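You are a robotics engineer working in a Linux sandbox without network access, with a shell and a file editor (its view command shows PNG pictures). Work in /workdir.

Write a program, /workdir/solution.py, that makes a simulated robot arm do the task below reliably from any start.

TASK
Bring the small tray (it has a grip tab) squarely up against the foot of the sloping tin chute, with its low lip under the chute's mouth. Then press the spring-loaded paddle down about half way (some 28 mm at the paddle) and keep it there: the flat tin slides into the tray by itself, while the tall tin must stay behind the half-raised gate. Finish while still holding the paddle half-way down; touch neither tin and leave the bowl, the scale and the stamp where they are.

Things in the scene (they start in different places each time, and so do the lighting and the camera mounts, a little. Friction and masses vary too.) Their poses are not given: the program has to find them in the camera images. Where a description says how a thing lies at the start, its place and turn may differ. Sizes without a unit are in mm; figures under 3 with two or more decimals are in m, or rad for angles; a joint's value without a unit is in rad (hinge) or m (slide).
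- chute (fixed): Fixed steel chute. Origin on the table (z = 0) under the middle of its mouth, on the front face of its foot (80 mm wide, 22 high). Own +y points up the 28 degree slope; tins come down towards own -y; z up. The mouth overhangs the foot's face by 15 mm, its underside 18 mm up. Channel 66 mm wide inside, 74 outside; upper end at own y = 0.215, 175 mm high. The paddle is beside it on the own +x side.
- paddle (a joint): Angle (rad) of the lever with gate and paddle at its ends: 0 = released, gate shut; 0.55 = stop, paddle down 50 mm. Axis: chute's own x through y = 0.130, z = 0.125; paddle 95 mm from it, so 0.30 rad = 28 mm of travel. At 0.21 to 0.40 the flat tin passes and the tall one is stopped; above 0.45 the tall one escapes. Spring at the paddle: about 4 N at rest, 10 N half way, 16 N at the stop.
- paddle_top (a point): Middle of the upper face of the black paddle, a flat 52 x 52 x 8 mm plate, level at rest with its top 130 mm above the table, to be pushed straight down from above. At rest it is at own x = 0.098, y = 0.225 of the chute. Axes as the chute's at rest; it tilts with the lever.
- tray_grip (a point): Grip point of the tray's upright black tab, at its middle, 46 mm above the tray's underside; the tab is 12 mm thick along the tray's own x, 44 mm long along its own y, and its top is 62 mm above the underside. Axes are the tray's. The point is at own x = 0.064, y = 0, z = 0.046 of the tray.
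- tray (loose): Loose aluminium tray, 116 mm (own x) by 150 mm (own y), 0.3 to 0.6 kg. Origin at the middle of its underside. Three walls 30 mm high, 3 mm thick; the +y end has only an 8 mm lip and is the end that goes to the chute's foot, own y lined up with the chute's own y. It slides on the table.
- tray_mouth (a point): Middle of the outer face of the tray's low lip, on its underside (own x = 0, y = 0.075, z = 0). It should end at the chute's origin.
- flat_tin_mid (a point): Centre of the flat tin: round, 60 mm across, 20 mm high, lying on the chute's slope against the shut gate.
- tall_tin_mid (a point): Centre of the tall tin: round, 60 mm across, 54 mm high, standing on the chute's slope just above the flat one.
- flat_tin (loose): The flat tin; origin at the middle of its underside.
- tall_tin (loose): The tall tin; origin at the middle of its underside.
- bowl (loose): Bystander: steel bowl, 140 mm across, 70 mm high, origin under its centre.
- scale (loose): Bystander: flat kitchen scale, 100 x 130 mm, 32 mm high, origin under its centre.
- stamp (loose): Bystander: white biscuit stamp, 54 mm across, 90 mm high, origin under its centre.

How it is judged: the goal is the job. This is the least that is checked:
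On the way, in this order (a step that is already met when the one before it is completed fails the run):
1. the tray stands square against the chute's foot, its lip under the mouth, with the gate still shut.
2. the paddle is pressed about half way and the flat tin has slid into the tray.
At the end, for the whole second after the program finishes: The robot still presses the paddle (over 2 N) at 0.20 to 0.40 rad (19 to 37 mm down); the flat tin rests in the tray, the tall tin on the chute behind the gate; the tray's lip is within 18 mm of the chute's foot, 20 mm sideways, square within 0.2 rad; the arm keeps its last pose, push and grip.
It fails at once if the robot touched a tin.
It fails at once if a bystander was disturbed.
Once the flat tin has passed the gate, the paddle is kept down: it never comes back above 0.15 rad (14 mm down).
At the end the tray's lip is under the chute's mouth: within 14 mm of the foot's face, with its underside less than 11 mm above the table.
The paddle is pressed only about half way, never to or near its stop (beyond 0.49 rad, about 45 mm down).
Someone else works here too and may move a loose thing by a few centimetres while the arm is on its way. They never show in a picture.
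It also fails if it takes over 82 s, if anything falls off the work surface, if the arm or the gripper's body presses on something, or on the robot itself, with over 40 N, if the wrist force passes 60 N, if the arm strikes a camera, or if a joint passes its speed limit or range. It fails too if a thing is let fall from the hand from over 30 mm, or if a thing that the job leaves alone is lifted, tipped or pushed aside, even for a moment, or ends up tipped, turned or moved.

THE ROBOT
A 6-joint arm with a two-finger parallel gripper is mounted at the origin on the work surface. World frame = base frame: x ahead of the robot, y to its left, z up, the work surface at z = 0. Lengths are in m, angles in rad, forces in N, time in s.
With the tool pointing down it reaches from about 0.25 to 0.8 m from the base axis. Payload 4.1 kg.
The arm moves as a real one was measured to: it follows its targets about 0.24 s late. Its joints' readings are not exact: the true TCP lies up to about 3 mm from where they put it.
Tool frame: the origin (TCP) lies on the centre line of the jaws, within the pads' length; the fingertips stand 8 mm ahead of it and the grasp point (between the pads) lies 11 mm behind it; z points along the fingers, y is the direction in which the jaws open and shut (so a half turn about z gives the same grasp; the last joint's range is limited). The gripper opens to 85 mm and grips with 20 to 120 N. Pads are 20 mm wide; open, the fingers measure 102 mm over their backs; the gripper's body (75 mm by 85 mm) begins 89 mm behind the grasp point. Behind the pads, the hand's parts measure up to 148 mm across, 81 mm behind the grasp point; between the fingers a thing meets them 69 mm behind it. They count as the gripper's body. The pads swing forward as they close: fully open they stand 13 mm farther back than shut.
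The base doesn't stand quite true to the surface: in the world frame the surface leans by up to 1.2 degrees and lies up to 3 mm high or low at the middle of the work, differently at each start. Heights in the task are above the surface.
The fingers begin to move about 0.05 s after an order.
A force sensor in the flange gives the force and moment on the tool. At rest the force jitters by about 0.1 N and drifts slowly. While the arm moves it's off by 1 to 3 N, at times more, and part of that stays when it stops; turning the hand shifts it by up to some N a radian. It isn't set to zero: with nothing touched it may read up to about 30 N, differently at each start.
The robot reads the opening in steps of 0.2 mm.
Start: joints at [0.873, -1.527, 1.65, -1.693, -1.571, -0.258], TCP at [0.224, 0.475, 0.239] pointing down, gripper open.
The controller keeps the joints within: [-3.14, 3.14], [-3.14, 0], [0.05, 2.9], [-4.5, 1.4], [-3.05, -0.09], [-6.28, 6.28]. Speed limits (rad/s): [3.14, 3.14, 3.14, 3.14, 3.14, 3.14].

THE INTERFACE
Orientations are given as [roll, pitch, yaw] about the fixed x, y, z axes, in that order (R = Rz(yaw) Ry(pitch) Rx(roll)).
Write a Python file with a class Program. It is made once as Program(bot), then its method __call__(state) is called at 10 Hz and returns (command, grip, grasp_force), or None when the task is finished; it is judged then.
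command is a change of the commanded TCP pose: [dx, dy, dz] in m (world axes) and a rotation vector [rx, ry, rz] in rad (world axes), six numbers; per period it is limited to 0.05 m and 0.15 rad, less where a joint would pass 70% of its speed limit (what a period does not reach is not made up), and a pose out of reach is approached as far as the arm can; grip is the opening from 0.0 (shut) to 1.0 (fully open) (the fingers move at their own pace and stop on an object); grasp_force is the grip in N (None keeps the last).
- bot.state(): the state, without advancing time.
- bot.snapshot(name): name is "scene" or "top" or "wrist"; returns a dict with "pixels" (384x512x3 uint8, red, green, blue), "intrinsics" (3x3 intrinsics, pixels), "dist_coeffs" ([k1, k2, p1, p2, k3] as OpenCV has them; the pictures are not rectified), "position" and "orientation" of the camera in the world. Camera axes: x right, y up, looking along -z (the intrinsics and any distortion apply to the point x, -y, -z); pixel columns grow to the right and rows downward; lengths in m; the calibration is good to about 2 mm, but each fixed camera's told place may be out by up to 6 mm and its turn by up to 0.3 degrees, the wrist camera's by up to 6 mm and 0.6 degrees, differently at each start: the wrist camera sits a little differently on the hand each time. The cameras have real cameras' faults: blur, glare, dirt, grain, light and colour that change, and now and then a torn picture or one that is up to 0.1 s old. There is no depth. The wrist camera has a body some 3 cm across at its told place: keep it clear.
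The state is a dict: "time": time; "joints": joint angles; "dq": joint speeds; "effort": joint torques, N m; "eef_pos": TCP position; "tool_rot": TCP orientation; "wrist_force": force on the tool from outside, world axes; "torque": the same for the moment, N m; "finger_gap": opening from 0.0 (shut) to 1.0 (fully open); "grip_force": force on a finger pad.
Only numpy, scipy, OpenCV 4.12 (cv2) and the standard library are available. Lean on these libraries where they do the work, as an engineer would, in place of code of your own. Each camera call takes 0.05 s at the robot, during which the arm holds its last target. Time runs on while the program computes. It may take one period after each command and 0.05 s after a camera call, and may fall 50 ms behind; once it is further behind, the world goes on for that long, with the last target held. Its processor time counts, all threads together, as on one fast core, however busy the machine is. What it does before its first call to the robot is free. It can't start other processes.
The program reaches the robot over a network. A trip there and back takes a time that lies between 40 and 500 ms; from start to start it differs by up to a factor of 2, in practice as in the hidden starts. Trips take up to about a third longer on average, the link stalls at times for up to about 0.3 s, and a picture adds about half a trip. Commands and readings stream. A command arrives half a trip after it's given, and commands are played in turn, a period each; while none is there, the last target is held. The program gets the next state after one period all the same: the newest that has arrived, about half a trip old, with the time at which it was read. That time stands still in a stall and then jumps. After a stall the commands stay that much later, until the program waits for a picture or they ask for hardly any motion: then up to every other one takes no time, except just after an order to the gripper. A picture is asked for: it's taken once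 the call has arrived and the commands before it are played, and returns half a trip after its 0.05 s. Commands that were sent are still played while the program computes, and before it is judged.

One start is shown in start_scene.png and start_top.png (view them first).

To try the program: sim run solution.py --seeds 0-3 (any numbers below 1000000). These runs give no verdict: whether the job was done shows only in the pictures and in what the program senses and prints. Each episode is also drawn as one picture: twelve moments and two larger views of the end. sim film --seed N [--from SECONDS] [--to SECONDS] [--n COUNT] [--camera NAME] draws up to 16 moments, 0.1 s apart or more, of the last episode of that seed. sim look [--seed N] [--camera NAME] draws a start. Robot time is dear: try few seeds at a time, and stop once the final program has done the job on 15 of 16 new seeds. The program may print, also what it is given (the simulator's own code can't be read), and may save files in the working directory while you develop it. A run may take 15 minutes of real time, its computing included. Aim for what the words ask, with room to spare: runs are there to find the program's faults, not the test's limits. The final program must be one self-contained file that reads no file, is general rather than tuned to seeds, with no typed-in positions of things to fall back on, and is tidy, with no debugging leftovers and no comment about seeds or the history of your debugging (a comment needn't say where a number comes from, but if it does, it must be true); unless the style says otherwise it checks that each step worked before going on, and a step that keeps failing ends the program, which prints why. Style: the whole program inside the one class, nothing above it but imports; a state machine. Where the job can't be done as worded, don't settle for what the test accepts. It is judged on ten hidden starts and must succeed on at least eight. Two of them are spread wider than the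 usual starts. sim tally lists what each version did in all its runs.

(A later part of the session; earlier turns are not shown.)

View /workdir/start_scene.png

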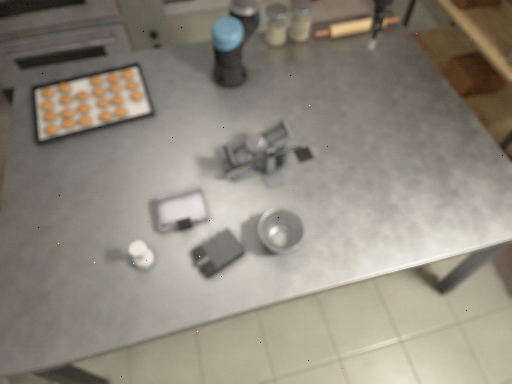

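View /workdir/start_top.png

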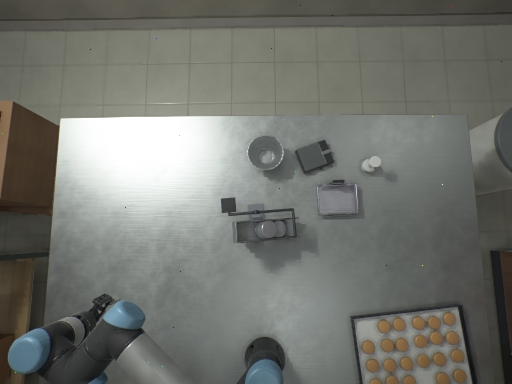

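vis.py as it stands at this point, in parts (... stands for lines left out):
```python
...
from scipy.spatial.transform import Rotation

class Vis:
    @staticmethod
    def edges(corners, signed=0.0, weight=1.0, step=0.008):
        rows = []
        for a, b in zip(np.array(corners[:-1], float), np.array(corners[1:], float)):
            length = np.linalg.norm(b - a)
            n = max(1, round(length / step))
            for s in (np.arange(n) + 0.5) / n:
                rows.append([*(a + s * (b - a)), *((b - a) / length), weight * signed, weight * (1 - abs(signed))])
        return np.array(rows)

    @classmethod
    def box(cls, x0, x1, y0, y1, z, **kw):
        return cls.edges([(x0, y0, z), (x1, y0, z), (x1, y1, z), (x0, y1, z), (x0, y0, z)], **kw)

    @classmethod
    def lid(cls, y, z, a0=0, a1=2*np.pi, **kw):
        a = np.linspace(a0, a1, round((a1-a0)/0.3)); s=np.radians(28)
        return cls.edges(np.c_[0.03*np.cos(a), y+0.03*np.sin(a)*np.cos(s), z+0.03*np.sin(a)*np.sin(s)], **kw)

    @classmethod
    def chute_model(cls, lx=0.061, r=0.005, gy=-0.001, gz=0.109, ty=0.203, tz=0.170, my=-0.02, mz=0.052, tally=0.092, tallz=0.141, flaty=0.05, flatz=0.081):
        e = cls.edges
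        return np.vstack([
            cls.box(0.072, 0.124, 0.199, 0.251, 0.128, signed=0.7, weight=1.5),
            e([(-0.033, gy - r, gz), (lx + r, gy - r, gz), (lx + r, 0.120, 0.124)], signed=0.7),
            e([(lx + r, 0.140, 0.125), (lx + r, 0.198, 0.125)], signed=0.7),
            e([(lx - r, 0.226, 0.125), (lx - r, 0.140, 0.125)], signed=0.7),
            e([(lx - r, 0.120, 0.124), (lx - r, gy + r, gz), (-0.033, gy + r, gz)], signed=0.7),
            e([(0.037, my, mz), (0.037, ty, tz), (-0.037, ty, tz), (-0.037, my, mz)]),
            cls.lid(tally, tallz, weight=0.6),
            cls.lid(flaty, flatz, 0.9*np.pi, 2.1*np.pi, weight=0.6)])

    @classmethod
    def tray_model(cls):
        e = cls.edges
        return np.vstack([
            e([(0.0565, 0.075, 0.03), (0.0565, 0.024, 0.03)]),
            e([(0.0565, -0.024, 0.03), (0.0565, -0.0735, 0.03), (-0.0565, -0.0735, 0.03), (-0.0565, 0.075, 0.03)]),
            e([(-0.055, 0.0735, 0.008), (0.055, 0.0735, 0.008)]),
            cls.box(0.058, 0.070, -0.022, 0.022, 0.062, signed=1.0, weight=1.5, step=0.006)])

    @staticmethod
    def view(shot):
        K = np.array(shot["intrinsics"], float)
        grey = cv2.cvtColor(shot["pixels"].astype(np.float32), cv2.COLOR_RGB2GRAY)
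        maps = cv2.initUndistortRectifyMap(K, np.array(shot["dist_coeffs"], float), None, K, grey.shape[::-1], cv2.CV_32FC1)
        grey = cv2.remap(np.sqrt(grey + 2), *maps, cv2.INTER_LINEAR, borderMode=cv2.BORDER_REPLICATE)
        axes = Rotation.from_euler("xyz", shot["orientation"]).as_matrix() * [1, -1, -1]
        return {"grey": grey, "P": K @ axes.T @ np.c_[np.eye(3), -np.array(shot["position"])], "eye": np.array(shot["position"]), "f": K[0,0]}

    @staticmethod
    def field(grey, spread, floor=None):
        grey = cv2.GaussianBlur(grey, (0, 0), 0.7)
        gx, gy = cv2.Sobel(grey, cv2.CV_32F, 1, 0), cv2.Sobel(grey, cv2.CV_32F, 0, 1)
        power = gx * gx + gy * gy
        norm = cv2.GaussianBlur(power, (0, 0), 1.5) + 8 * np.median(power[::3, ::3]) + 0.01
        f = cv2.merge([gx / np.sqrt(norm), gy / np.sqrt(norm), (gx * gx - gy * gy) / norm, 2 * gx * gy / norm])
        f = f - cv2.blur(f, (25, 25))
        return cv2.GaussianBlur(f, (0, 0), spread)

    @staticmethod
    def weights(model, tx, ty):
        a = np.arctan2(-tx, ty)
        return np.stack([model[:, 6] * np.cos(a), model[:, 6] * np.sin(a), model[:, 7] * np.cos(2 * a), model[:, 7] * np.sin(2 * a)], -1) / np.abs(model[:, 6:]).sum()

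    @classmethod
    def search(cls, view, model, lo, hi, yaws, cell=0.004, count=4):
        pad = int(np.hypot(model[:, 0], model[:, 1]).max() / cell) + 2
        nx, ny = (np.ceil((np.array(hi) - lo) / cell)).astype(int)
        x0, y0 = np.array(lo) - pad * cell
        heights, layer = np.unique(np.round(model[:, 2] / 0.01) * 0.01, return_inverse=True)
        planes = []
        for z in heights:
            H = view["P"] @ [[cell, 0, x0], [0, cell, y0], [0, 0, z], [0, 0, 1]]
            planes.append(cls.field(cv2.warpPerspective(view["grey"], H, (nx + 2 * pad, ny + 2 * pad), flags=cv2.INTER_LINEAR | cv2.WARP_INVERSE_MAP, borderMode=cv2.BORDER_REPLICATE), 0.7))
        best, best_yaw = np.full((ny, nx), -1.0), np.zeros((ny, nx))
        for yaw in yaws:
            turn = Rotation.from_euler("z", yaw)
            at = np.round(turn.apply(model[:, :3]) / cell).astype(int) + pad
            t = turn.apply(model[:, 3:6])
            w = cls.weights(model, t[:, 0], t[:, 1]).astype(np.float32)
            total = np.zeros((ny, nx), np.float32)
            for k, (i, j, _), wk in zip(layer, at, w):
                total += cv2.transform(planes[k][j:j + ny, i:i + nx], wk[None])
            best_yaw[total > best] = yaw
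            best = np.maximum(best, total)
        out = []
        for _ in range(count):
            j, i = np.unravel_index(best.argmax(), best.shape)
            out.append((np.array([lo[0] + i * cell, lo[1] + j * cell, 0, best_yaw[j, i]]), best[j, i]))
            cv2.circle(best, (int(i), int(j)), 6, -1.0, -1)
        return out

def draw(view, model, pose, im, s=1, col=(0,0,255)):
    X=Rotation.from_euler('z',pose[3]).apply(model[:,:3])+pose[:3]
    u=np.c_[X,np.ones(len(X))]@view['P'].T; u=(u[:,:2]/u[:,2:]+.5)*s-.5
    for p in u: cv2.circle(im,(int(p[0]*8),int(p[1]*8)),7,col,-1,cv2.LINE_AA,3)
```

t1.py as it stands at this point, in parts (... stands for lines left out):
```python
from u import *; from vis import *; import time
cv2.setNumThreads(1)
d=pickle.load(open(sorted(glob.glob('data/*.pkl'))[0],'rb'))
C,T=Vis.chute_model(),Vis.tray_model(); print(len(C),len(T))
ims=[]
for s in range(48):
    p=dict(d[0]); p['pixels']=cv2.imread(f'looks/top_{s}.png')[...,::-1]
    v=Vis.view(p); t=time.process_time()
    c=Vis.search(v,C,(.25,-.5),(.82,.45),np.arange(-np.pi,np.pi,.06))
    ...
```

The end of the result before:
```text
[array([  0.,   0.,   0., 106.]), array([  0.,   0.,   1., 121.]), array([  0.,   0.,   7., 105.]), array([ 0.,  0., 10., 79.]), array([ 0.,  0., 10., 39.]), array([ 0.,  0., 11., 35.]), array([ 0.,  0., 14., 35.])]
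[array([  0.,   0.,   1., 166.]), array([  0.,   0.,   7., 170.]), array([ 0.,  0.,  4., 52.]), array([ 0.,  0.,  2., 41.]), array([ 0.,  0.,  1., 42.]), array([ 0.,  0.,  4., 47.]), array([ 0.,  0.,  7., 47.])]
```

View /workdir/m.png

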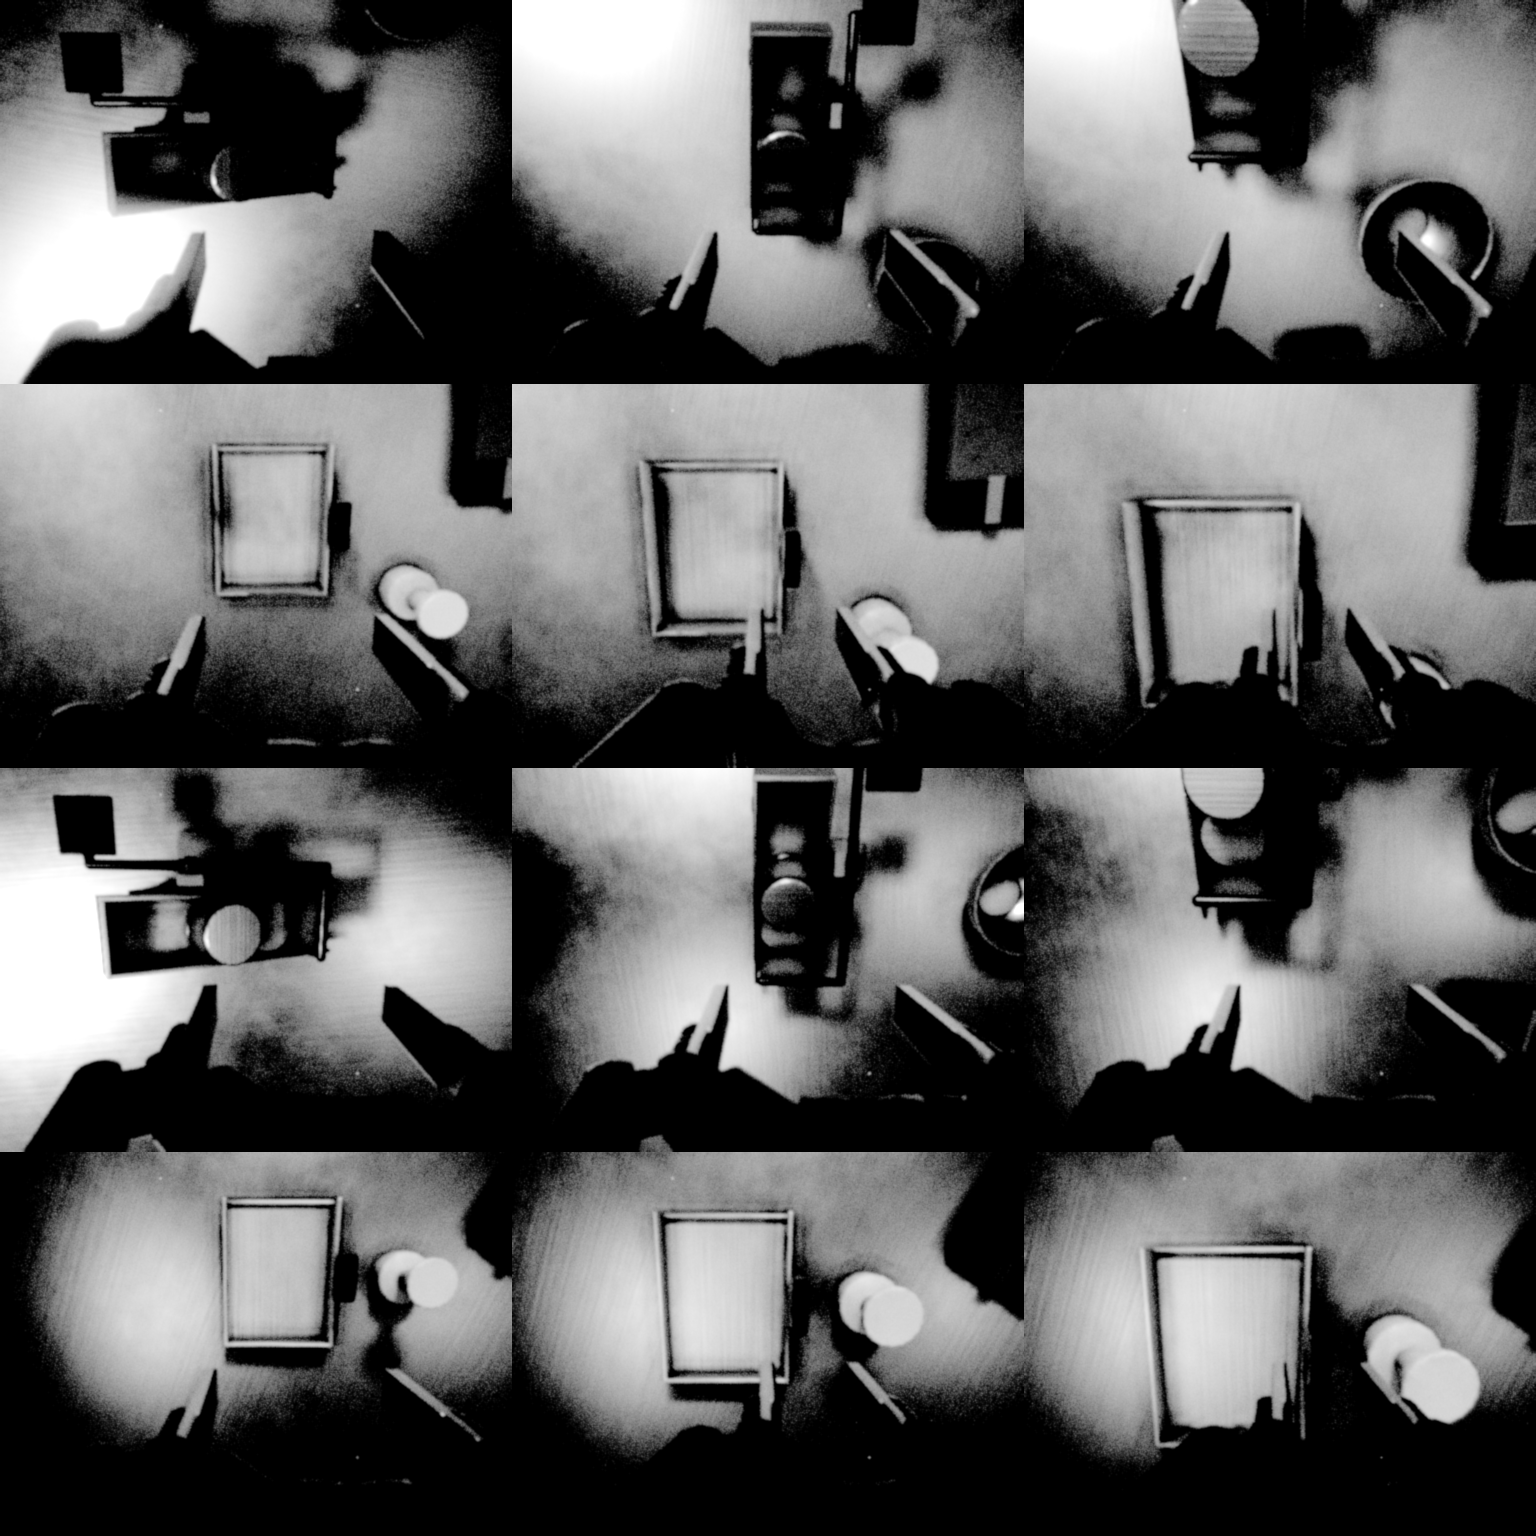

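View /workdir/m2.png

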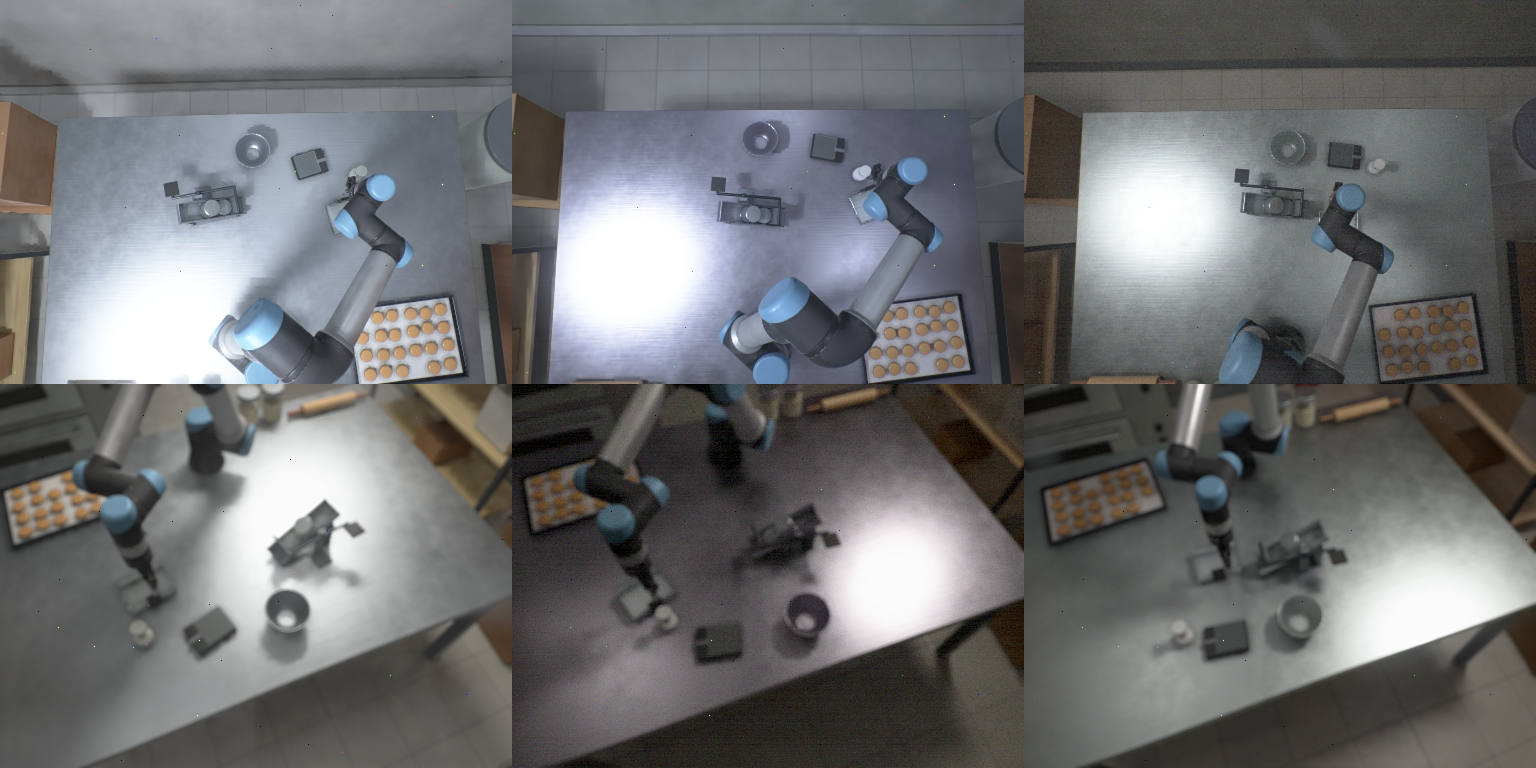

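```bash
cd /workdir; python3 - <<'E'
s=open('vis.py').read()
a=s.index('    @staticmethod\n    def view'); b=s.index('def draw')
s=s[:a]+'''    @staticmethod
    def view(shot):
        K = np.array(shot["intrinsics"], float)
        grey = shot["pixels"].astype(np.float32).mean(axis=2)
        maps = cv2.initUndistortRectifyMap(K, np.array(shot["dist_coeffs"], float), None, K, grey.shape[::-1], cv2.CV_32FC1)
        grey = cv2.remap(grey, *maps, cv2.INTER_LINEAR, borderMode=cv2.BORDER_REPLICATE)
        grey = np.log(cv2.GaussianBlur(grey, (0, 0), 0.7) + 4)
        gx, gy = cv2.Sobel(grey, cv2.CV_32F, 1, 0), cv2.Sobel(grey, cv2.CV_32F, 0, 1)
        power = gx * gx + gy * gy
        norm = cv2.GaussianBlur(power, (0, 0), 2.0) + 8 * np.median(power[::3, ::3]) + 0.002
        field = cv2.merge([gx / np.sqrt(norm), gy / np.sqrt(norm), (gx * gx - gy * gy) / norm, 2 * gx * gy / norm])
        field -= cv2.blur(field, (31, 31))
        if shot['name']=='wrist':
            field[300:]=0; field[222:,240:]=0
        axes = Rotation.from_euler("xyz", shot["orientation"]).as_matrix() * [1, -1, -1]
        return {"grey": grey, "sharp": cv2.GaussianBlur(field, (0, 0), 0.8), "soft": cv2.GaussianBlur(field, (0, 0), 2.0 if shot['name']=='wrist' else 1.0),
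                "P": K @ axes.T @ np.c_[np.eye(3), -np.array(shot["position"])]}

    @staticmethod
    def rz(yaw):
        c, s = np.cos(yaw), np.sin(yaw)
        return np.array([[c, -s, 0], [s, c, 0], [0, 0, 1]])

    @classmethod
    def score(cls, view, model, places, yaw, layer="sharp"):
        M = view["P"][:, :3] @ cls.rz(yaw)
        own, along = model[:, :3] @ M.T, model[:, 3:6] @ M.T
        base = np.atleast_2d(places) @ view["P"][:, :3].T + view["P"][:, 3]
        mid = own + base.mean(axis=0)
        t = along[:, :2] - mid[:, :2] / mid[:, 2:] * along[:, 2:]
        a = np.arctan2(t[:, 0], -t[:, 1])
        w = np.c_[model[:, 6] * np.cos(a), model[:, 6] * np.sin(a), model[:, 7] * np.cos(2 * a), model[:, 7] * np.sin(2 * a)]
        u, v, d = base.T.astype(np.float32)[:, :, None] + own.T.astype(np.float32)[:, None, :]
        seen = cv2.remap(view[layer], u / d, v / d, cv2.INTER_LINEAR)
        return seen.reshape(len(base), -1) @ w.ravel().astype(np.float32) / model[:, 6:].sum()

    @classmethod
    def search(cls, view, model, centre, half, cell, yaws, count=1):
        xs, ys = (np.arange(-h, h + cell / 2, cell) for h in half)
        places = np.array(centre[:3]) + np.stack(np.meshgrid(xs, ys, [0.0]), -1).reshape(-1, 3)
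        scores = np.array([cls.score(view, model, places, yaw, "soft") for yaw in yaws])
        found = []
        for _ in range(count):
            k, i = np.unravel_index(scores.argmax(), scores.shape)
            found.append(np.r_[places[i], yaws[k]])
            scores[np.ix_(np.cos(yaws - yaws[k]) > 0.8, np.linalg.norm(places - places[i], axis=1) < 0.03)] = -1
        return found

    @classmethod
    def refine(cls, views, model, pose, z_spread=0.015):
        unit = np.array([0.003, 0.003, min(0.004,z_spread), 0.02])
        x = np.zeros(4)
        for layer in ("soft", "sharp"):
            def cost(x):
                p = pose + x * unit
                return 0.01 * ((p[2]-pose[2]) / z_spread) ** 2 - np.mean([cls.score(v, model, p[:3], p[3], layer)[0] for v in views])
            fit = optimize.minimize(cost, x, method="Nelder-Mead", options={"initial_simplex": x + np.r_[np.zeros((1, 4)), np.eye(4)], "xatol": 0.05, "fatol": 1e-3})
            x = fit.x
        return pose + x * unit, -fit.fun

    @classmethod
    def shade(cls, view, pose, xs, ys, z):
        X = np.stack(np.meshgrid(xs, ys, [z]), -1).reshape(-1, 3) @ cls.rz(pose[3]).T + pose[:3]
        u, v, d = (view["P"] @ np.c_[X, np.ones(len(X))].T).astype(np.float32)[:, None]
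        return np.mean(cv2.remap(view["grey"], u / d, v / d, cv2.INTER_LINEAR, borderMode=cv2.BORDER_REPLICATE))

    @classmethod
    def tab_contrast(cls, view, pose):
        ys = np.linspace(-0.016, 0.016, 5)
        tab = cls.shade(view, pose, [0.061, 0.064, 0.067], ys, 0.060)
        return min(cls.shade(view, pose, [-0.02, 0, 0.02], 2 * ys, 0.003), cls.shade(view, pose, [0.064, 0.068], [-0.05, -0.04, 0.04, 0.05], 0.060)) - tab

'''+s[b:]
open('vis.py','w').write(s)
E
cat > t1.py <<'E'
from u import *; from vis import *; import time
cv2.setNumThreads(1); np.set_printoptions(suppress=True,linewidth=200)
d=pickle.load(open(sorted(glob.glob('data/*.pkl'))[0],'rb'))
C,T=Vis.chute_model(),Vis.tray_model(); print(len(C),len(T))
for s in range(48):
    p=dict(d[0]); p['pixels']=cv2.imread(f'looks/top_{s}.png')[...,::-1]
    v=Vis.view(p); t=time.process_time()
    c=Vis.search(v,C[::3],(.53,-.05,0),(.28,.5),.007,np.arange(-np.pi,np.pi,.08),3)
    c=sorted([Vis.refine([v],C,x,.002) for x in c],key=lambda x:-x[1])
    t1=time.process_time()
    r=Vis.search(v,T,(.53,-.05,0),(.28,.5),.006,np.arange(-np.pi,np.pi,.1),10)
    r=[Vis.refine([v],T,x,.002) for x in r]
    r=sorted([(a,b,Vis.tab_contrast(v,a)) for a,b in r],key=lambda x:-x[1]-np.clip(x[2],-.3,.3))
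    print(s,c[0][0].round(3),np.round([x[1] for x in c[:2]],2),r[0][0].round(3),np.round([x[1:] for x in r[:3]],2).tolist(),round(t1-t,2),round(time.process_time()-t1,2))
E
cat > t2.py <<'E'
from u import *; from vis import *; import time
cv2.setNumThreads(1); np.set_printoptions(suppress=True,linewidth=200)
C,T=Vis.chute_model(),Vis.tray_model(); ims=[]
for f in sorted(glob.glob('data/q*')):
    d=pickle.load(open(f,'rb')); v=Vis.view(d[0]); P={'c':Vis.refine([v],C,d[0]['c'],.002),'t':Vis.refine([v],T,d[0]['t'],.002)}
    print(P)
    for p in d:
        if not p['tag']: continue
        M={'c':C,'t':T}[p['tag']]; q=P[p['tag']][0]; v=Vis.view(p); t=time.process_time()
        q=Vis.search(v,M,q,(.05,.05),.003,q[3]+np.arange(-.3,.3,.03))[0]
        q,sc=Vis.refine([v],M,q); print(p['tag'],q.round(4),round(sc,2),round(time.process_time()-t,2))
        g=cv2.normalize(v['grey'],None,0,255,cv2.NORM_MINMAX).astype('u1'); im=cv2.cvtColor(cv2.resize(g,None,fx=2,fy=2),cv2.COLOR_GRAY2BGR); draw(v,M,q,im,2); ims.append(im[:600,120:800])
cv2.imwrite('m.png',np.vstack([np.hstack(ims[i:i+3]) for i in (1,8,15)]))
cv2.imwrite('m2.png',np.vstack([np.hstack(ims[i:i+3]) for i in (4,11,18)]))
E
OMP_NUM_THREADS=1 python3 t1.py & OMP_NUM_THREADS=1 python3 t2.py > o2; wait; cat o2
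```

View /workdir/m.png

View /workdir/m2.png

```text
201 77
0 [ 0.513 -0.046  0.    -0.19 ] [0.73 0.45] [ 0.487 -0.396 -0.    -0.395] [[0.84, 0.41], [0.56, 0.41], [0.74, 0.08]] 2.2 2.78
1 [ 0.559  0.071 -0.     0.195] [0.7  0.28] [ 0.515 -0.357 -0.     0.256] [[0.86, 0.26], [0.64, 0.35], [0.51, 0.27]] 2.04 2.52
2 [ 0.512 -0.025 -0.    -0.176] [0.77 0.43] [ 0.58  -0.247 -0.     0.105] [[0.82, 0.55], [0.57, 0.25], [0.69, 0.04]] 2.16 2.79
3 [ 0.538  0.021 -0.     0.008] [0.87 0.4 ] [ 0.422 -0.255 -0.001  0.033] [[0.8, 0.59], [0.55, 0.28], [0.63, 0.17]] 2.1 2.54
4 [ 0.472  0.101 -0.    -0.192] [0.67 0.31] [ 0.547 -0.179 -0.     0.153] [[0.85, 0.21], [0.68, 0.31], [0.6, 0.19]] 1.92 2.34
5 [ 0.512 -0.035 -0.    -0.077] [0.88 0.4 ] [ 0.559 -0.405  0.     0.377] [[0.88, 0.39], [0.88, 0.39], [0.68, 0.18]] 1.73 2.5
6 [ 0.504  0.094 -0.    -0.063] [0.76 0.3 ] [ 0.43  -0.223 -0.     0.362] [[0.84, 0.23], [0.54, 0.3], [0.44, 0.34]] 2.38 3.18
7 [ 0.435  0.075 -0.    -0.142] [0.85 0.34] [ 0.458 -0.368 -0.    -0.056] [[0.87, 0.52], [0.58, 0.41], [0.56, 0.35]] 2.42 2.72
8 [ 0.454  0.055 -0.     0.088] [0.81 0.48] [ 0.371 -0.307 -0.    -0.296] [[0.85, 0.29], [0.57, 0.37], [0.68, 0.13]] 2.16 3.07
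9 [ 0.593 -0.079 -0.001  0.132] [0.79 0.46] [ 0.459 -0.282  0.     0.31 ] [[0.83, 0.44], [0.61, 0.25], [0.48, 0.21]] 1.99 2.67
10 [ 0.493 -0.031 -0.001 -0.163] [0.79 0.49] [ 0.474 -0.182 -0.     0.18 ] [[0.81, 0.56], [0.71, 0.07], [0.68, 0.04]] 2.36 3.06
11 [ 0.504 -0.076 -0.001 -0.19 ] [0.68 0.31] [ 0.469 -0.331 -0.    -0.201] [[0.76, 0.29], [0.53, 0.19], [0.59, 0.07]] 2.3 2.84
12 [ 0.457  0.011 -0.    -0.142] [0.88 0.88] [ 0.482 -0.185 -0.001 -0.22 ] [[0.89, 0.73], [0.84, 0.07], [0.58, 0.28]] 2.39 3.18
13 [ 0.541 -0.075 -0.    -0.081] [0.86 0.52] [ 0.487 -0.194 -0.    -0.009] [[0.69, 0.49], [0.49, 0.26], [0.58, 0.11]] 2.33 2.86
14 [ 0.598 -0.074 -0.     0.124] [0.82 0.36] [ 0.625 -0.241 -0.001  0.134] [[0.87, 0.54], [0.58, 0.27], [0.5, 0.34]] 2.35 3.21
15 [ 0.464 -0.05  -0.    -0.204] [0.76 0.42] [ 0.457 -0.282 -0.     0.342] [[0.8, 0.62], [0.62, 0.3], [0.61, 0.31]] 2.31 2.79
16 [ 0.405  0.099 -0.001 -0.051] [0.92 0.6 ] [ 0.504 -0.228 -0.001  0.174] [[0.88, 0.45], [0.53, 0.28], [0.53, 0.28]] 2.3 3.11
17 [ 0.526  0.001 -0.    -0.064] [0.88 0.55] [ 0.47  -0.329  0.     0.394] [[0.85, 0.36], [0.47, 0.35], [0.66, 0.11]] 2.32 2.79
18 [ 0.591 -0.078 -0.    -0.188] [0.64 0.35] [ 0.467 -0.173 -0.     0.274] [[0.88, 0.23], [0.59, 0.23], [0.72, 0.09]] 2.32 2.88
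19 [ 0.488  0.096 -0.001 -0.182] [0.92 0.92] [ 0.426 -0.336 -0.     0.09 ] [[0.93, 0.3], [0.69, 0.45], [0.56, 0.25]] 1.75 2.01
20 [ 0.518  0.065 -0.     0.004] [0.8  0.46] [ 0.43  -0.295 -0.    -0.358] [[0.83, 0.45], [0.49, 0.35], [0.57, 0.2]] 1.69 2.43
21 [ 0.542 -0.019  0.    -0.153] [0.83 0.83] [ 0.508 -0.24  -0.001 -0.213] [[0.8, 0.57], [0.76, 0.12], [0.54, 0.5]] 2.09 2.17
22 [0.573 0.026 0.    0.071] [0.82 0.46] [ 0.48  -0.425 -0.    -0.11 ] [[0.82, 0.67], [0.59, 0.25], [0.52, 0.42]] 1.64 2.18
23 [ 0.524 -0.043 -0.    -0.184] [0.75 0.4 ] [ 0.595 -0.251 -0.001 -0.076] [[0.83, 0.45], [0.6, 0.26], [0.81, -0.02]] 1.58 1.9
24 [ 0.439  0.04  -0.    -0.024] [0.86 0.5 ] [ 0.518 -0.34   0.    -0.407] [[0.94, 0.53], [0.65, 0.18], [0.52, 0.29]] 1.56 2.07
25 [ 0.507 -0.058 -0.001 -0.029] [0.73 0.43] [ 0.587 -0.187 -0.001  0.228] [[0.81, 0.57], [0.55, 0.32], [0.54, 0.31]] 1.51 2.0
26 [ 0.547  0.071 -0.001  0.062] [0.62 0.3 ] [ 0.462 -0.387 -0.    -0.011] [[0.72, 0.3], [0.64, 0.23], [0.54, 0.34]] 1.67 2.15
27 [ 0.519 -0.067 -0.    -0.097] [0.77 0.46] [ 0.459 -0.209 -0.     0.275] [[0.89, 0.51], [0.61, 0.26], [0.54, 0.22]] 1.52 1.97
28 [ 0.483 -0.072 -0.001 -0.201] [0.75 0.44] [ 0.363 -0.366 -0.001 -0.37 ] [[0.92, 0.5], [0.62, 0.38], [0.62, 0.19]] 1.98 2.28
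29 [ 0.426 -0.038 -0.    -0.073] [0.88 0.49] [ 0.489 -0.269 -0.001  0.304] [[0.79, 0.69], [0.46, 0.41], [0.45, 0.57]] 1.58 1.95
30 [ 0.423 -0.052 -0.     0.061] [0.94 0.41] [ 0.435 -0.267 -0.001 -0.077] [[1.0, 0.84], [0.65, 0.69], [0.62, 0.29]] 1.75 2.42
31 [ 0.506  0.02  -0.    -0.042] [0.65 0.4 ] [ 0.523 -0.244 -0.    -0.306] [[0.73, 0.36], [0.64, 0.26], [0.5, 0.44]] 1.66 1.95
32 [ 0.544  0.092  0.001 -0.047] [0.89 0.89] [ 0.464 -0.246  0.     0.345] [[1.0, 0.5], [0.53, 0.29], [0.65, 0.14]] 1.61 2.23
33 [ 0.462  0.016  0.    -0.115] [0.86 0.86] [ 0.556 -0.253  0.    -0.17 ] [[0.74, 0.33], [0.58, 0.41], [0.74, 0.09]] 1.82 2.15
34 [ 0.451 -0.011 -0.001  0.037] [0.75 0.41] [ 0.553 -0.274 -0.001 -0.296] [[0.84, 0.73], [0.66, 0.35], [0.78, 0.06]] 1.76 2.43
35 [0.467 0.015 0.    0.198] [0.64 0.34] [ 0.481 -0.408  0.    -0.136] [[0.91, 0.21], [0.48, 0.32], [0.57, 0.18]] 2.22 2.69
36 [ 0.451 -0.051 -0.    -0.055] [0.82 0.82] [ 0.47  -0.188 -0.     0.32 ] [[0.79, 0.5], [0.51, 0.3], [0.56, 0.23]] 2.16 2.88
37 [ 0.448 -0.041  0.001  0.099] [0.91 0.91] [ 0.584 -0.302  0.    -0.282] [[1.02, 0.44], [0.59, 0.21], [0.75, -0.01]] 2.22 2.57
38 [ 0.59  -0.035 -0.     0.031] [0.82 0.45] [ 0.413 -0.399 -0.     0.068] [[0.9, 0.61], [0.63, 0.32], [0.62, 0.29]] 2.0 2.3
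39 [ 0.57  -0.093 -0.    -0.076] [0.77 0.45] [ 0.534 -0.275 -0.    -0.137] [[0.68, 0.85], [0.66, 0.19], [0.48, 0.31]] 1.72 2.25
40 [ 0.532  0.004 -0.    -0.167] [0.89 0.53] [ 0.446 -0.368  0.    -0.344] [[0.84, 0.36], [0.84, 0.36], [0.48, 0.27]] 1.79 2.32
41 [ 0.505 -0.006  0.     0.127] [0.79 0.45] [ 0.487 -0.186 -0.    -0.087] [[0.95, 0.45], [0.88, 0.0], [0.52, 0.3]] 2.28 2.83
42 [ 0.524 -0.054  0.     0.051] [0.79 0.47] [ 0.594 -0.258 -0.001  0.202] [[0.86, 0.46], [0.6, 0.25], [0.57, 0.26]] 1.9 2.53
43 [ 0.524 -0.116  0.     0.123] [0.79 0.44] [ 0.537 -0.347  0.    -0.2  ] [[0.74, 0.18], [0.54, 0.41], [0.48, 0.25]] 1.85 2.23
44 [ 0.456 -0.092 -0.     0.213] [0.86 0.56] [ 0.559 -0.194 -0.     0.337] [[0.78, 0.54], [0.55, 0.3], [0.7, 0.15]] 1.78 2.38
45 [0.556 0.005 0.    0.12 ] [0.82 0.5 ] [ 0.572 -0.336 -0.    -0.007] [[1.26, 0.33], [1.26, 0.33], [0.9, 0.0]] 1.69 2.04
46 [ 0.561 -0.04  -0.     0.062] [0.74 0.74] [ 0.582 -0.178  0.    -0.333] [[0.73, 0.41], [0.75, 0.11], [0.47, 0.5]] 1.82 2.39
47 [ 0.512 -0.075  0.    -0.13 ] [0.88 0.38] [ 0.542 -0.297 -0.001  0.228] [[0.79, 0.63], [0.57, 0.35], [0.66, 0.18]] 1.59 2.11
{'c': (array([ 0.55680882,  0.09036955, -0.00007182,  0.18582293]), np.float64(0.731655337242274)), 't': (array([ 0.50906013, -0.34561316, -0.00053256,  0.23017739]), np.float64(0.8827105290056529))}
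c [0.5587 0.0874 0.0081 0.1696] 0.41 0.17
c [0.5591 0.0865 0.0061 0.1734] 0.4 0.14
c [0.5573 0.0795 0.0018 0.1737] 0.4 0.15
c [ 0.557   0.0772 -0.0067  0.1783] 0.21 0.18
t [ 0.513  -0.3597 -0.0019  0.2351] 0.64 0.07
t [ 0.5108 -0.3568  0.0111  0.2341] 0.68 0.07
t [ 0.4978 -0.3146  0.0017  0.2293] 0.4 0.08
{'c': (array([ 0.4997053 , -0.03059079,  0.00024131, -0.08407612]), np.float64(0.8781058931662366)), 't': (array([ 0.54381575, -0.40571169,  0.00059914,  0.3770899 ]), np.float64(0.8502945132217915))}
c [ 0.5076 -0.0322  0.0015 -0.0811] 0.48 0.13
c [ 0.5074 -0.0325  0.0016 -0.0848] 0.48 0.14
c [ 0.504  -0.0257  0.0022 -0.0877] 0.47 0.15
c [ 0.5066 -0.0304  0.0057 -0.0911] 0.18 0.16
t [ 0.5487 -0.4046  0.0023  0.3728] 0.75 0.07
t [ 0.5529 -0.4059 -0.01    0.378 ] 0.65 0.06
t [ 0.556  -0.4046  0.0009  0.3805] 0.31 0.07
{'c': (array([ 0.53733912, -0.05991448,  0.00033462, -0.08916654]), np.float64(0.8277393229539347)), 't': (array([ 0.48074084, -0.18545837, -0.00011824, -0.01768917]), np.float64(0.716761256056181))}
c [ 0.5379 -0.0666  0.0049 -0.0869] 0.7 0.15
c [ 0.5379 -0.0665  0.0048 -0.0869] 0.71 0.14
c [ 0.5401 -0.0595  0.0063 -0.0899] 0.53 0.15
c [ 0.5406 -0.0605  0.0099 -0.0906] 0.37 0.16
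t [ 0.4687 -0.212   0.0015 -0.0487] 0.7 0.06
t [ 0.4675 -0.2134  0.0009 -0.0636] 0.55 0.07
t [ 0.4638 -0.2128  0.0003 -0.0484] 0.3 0.07
```

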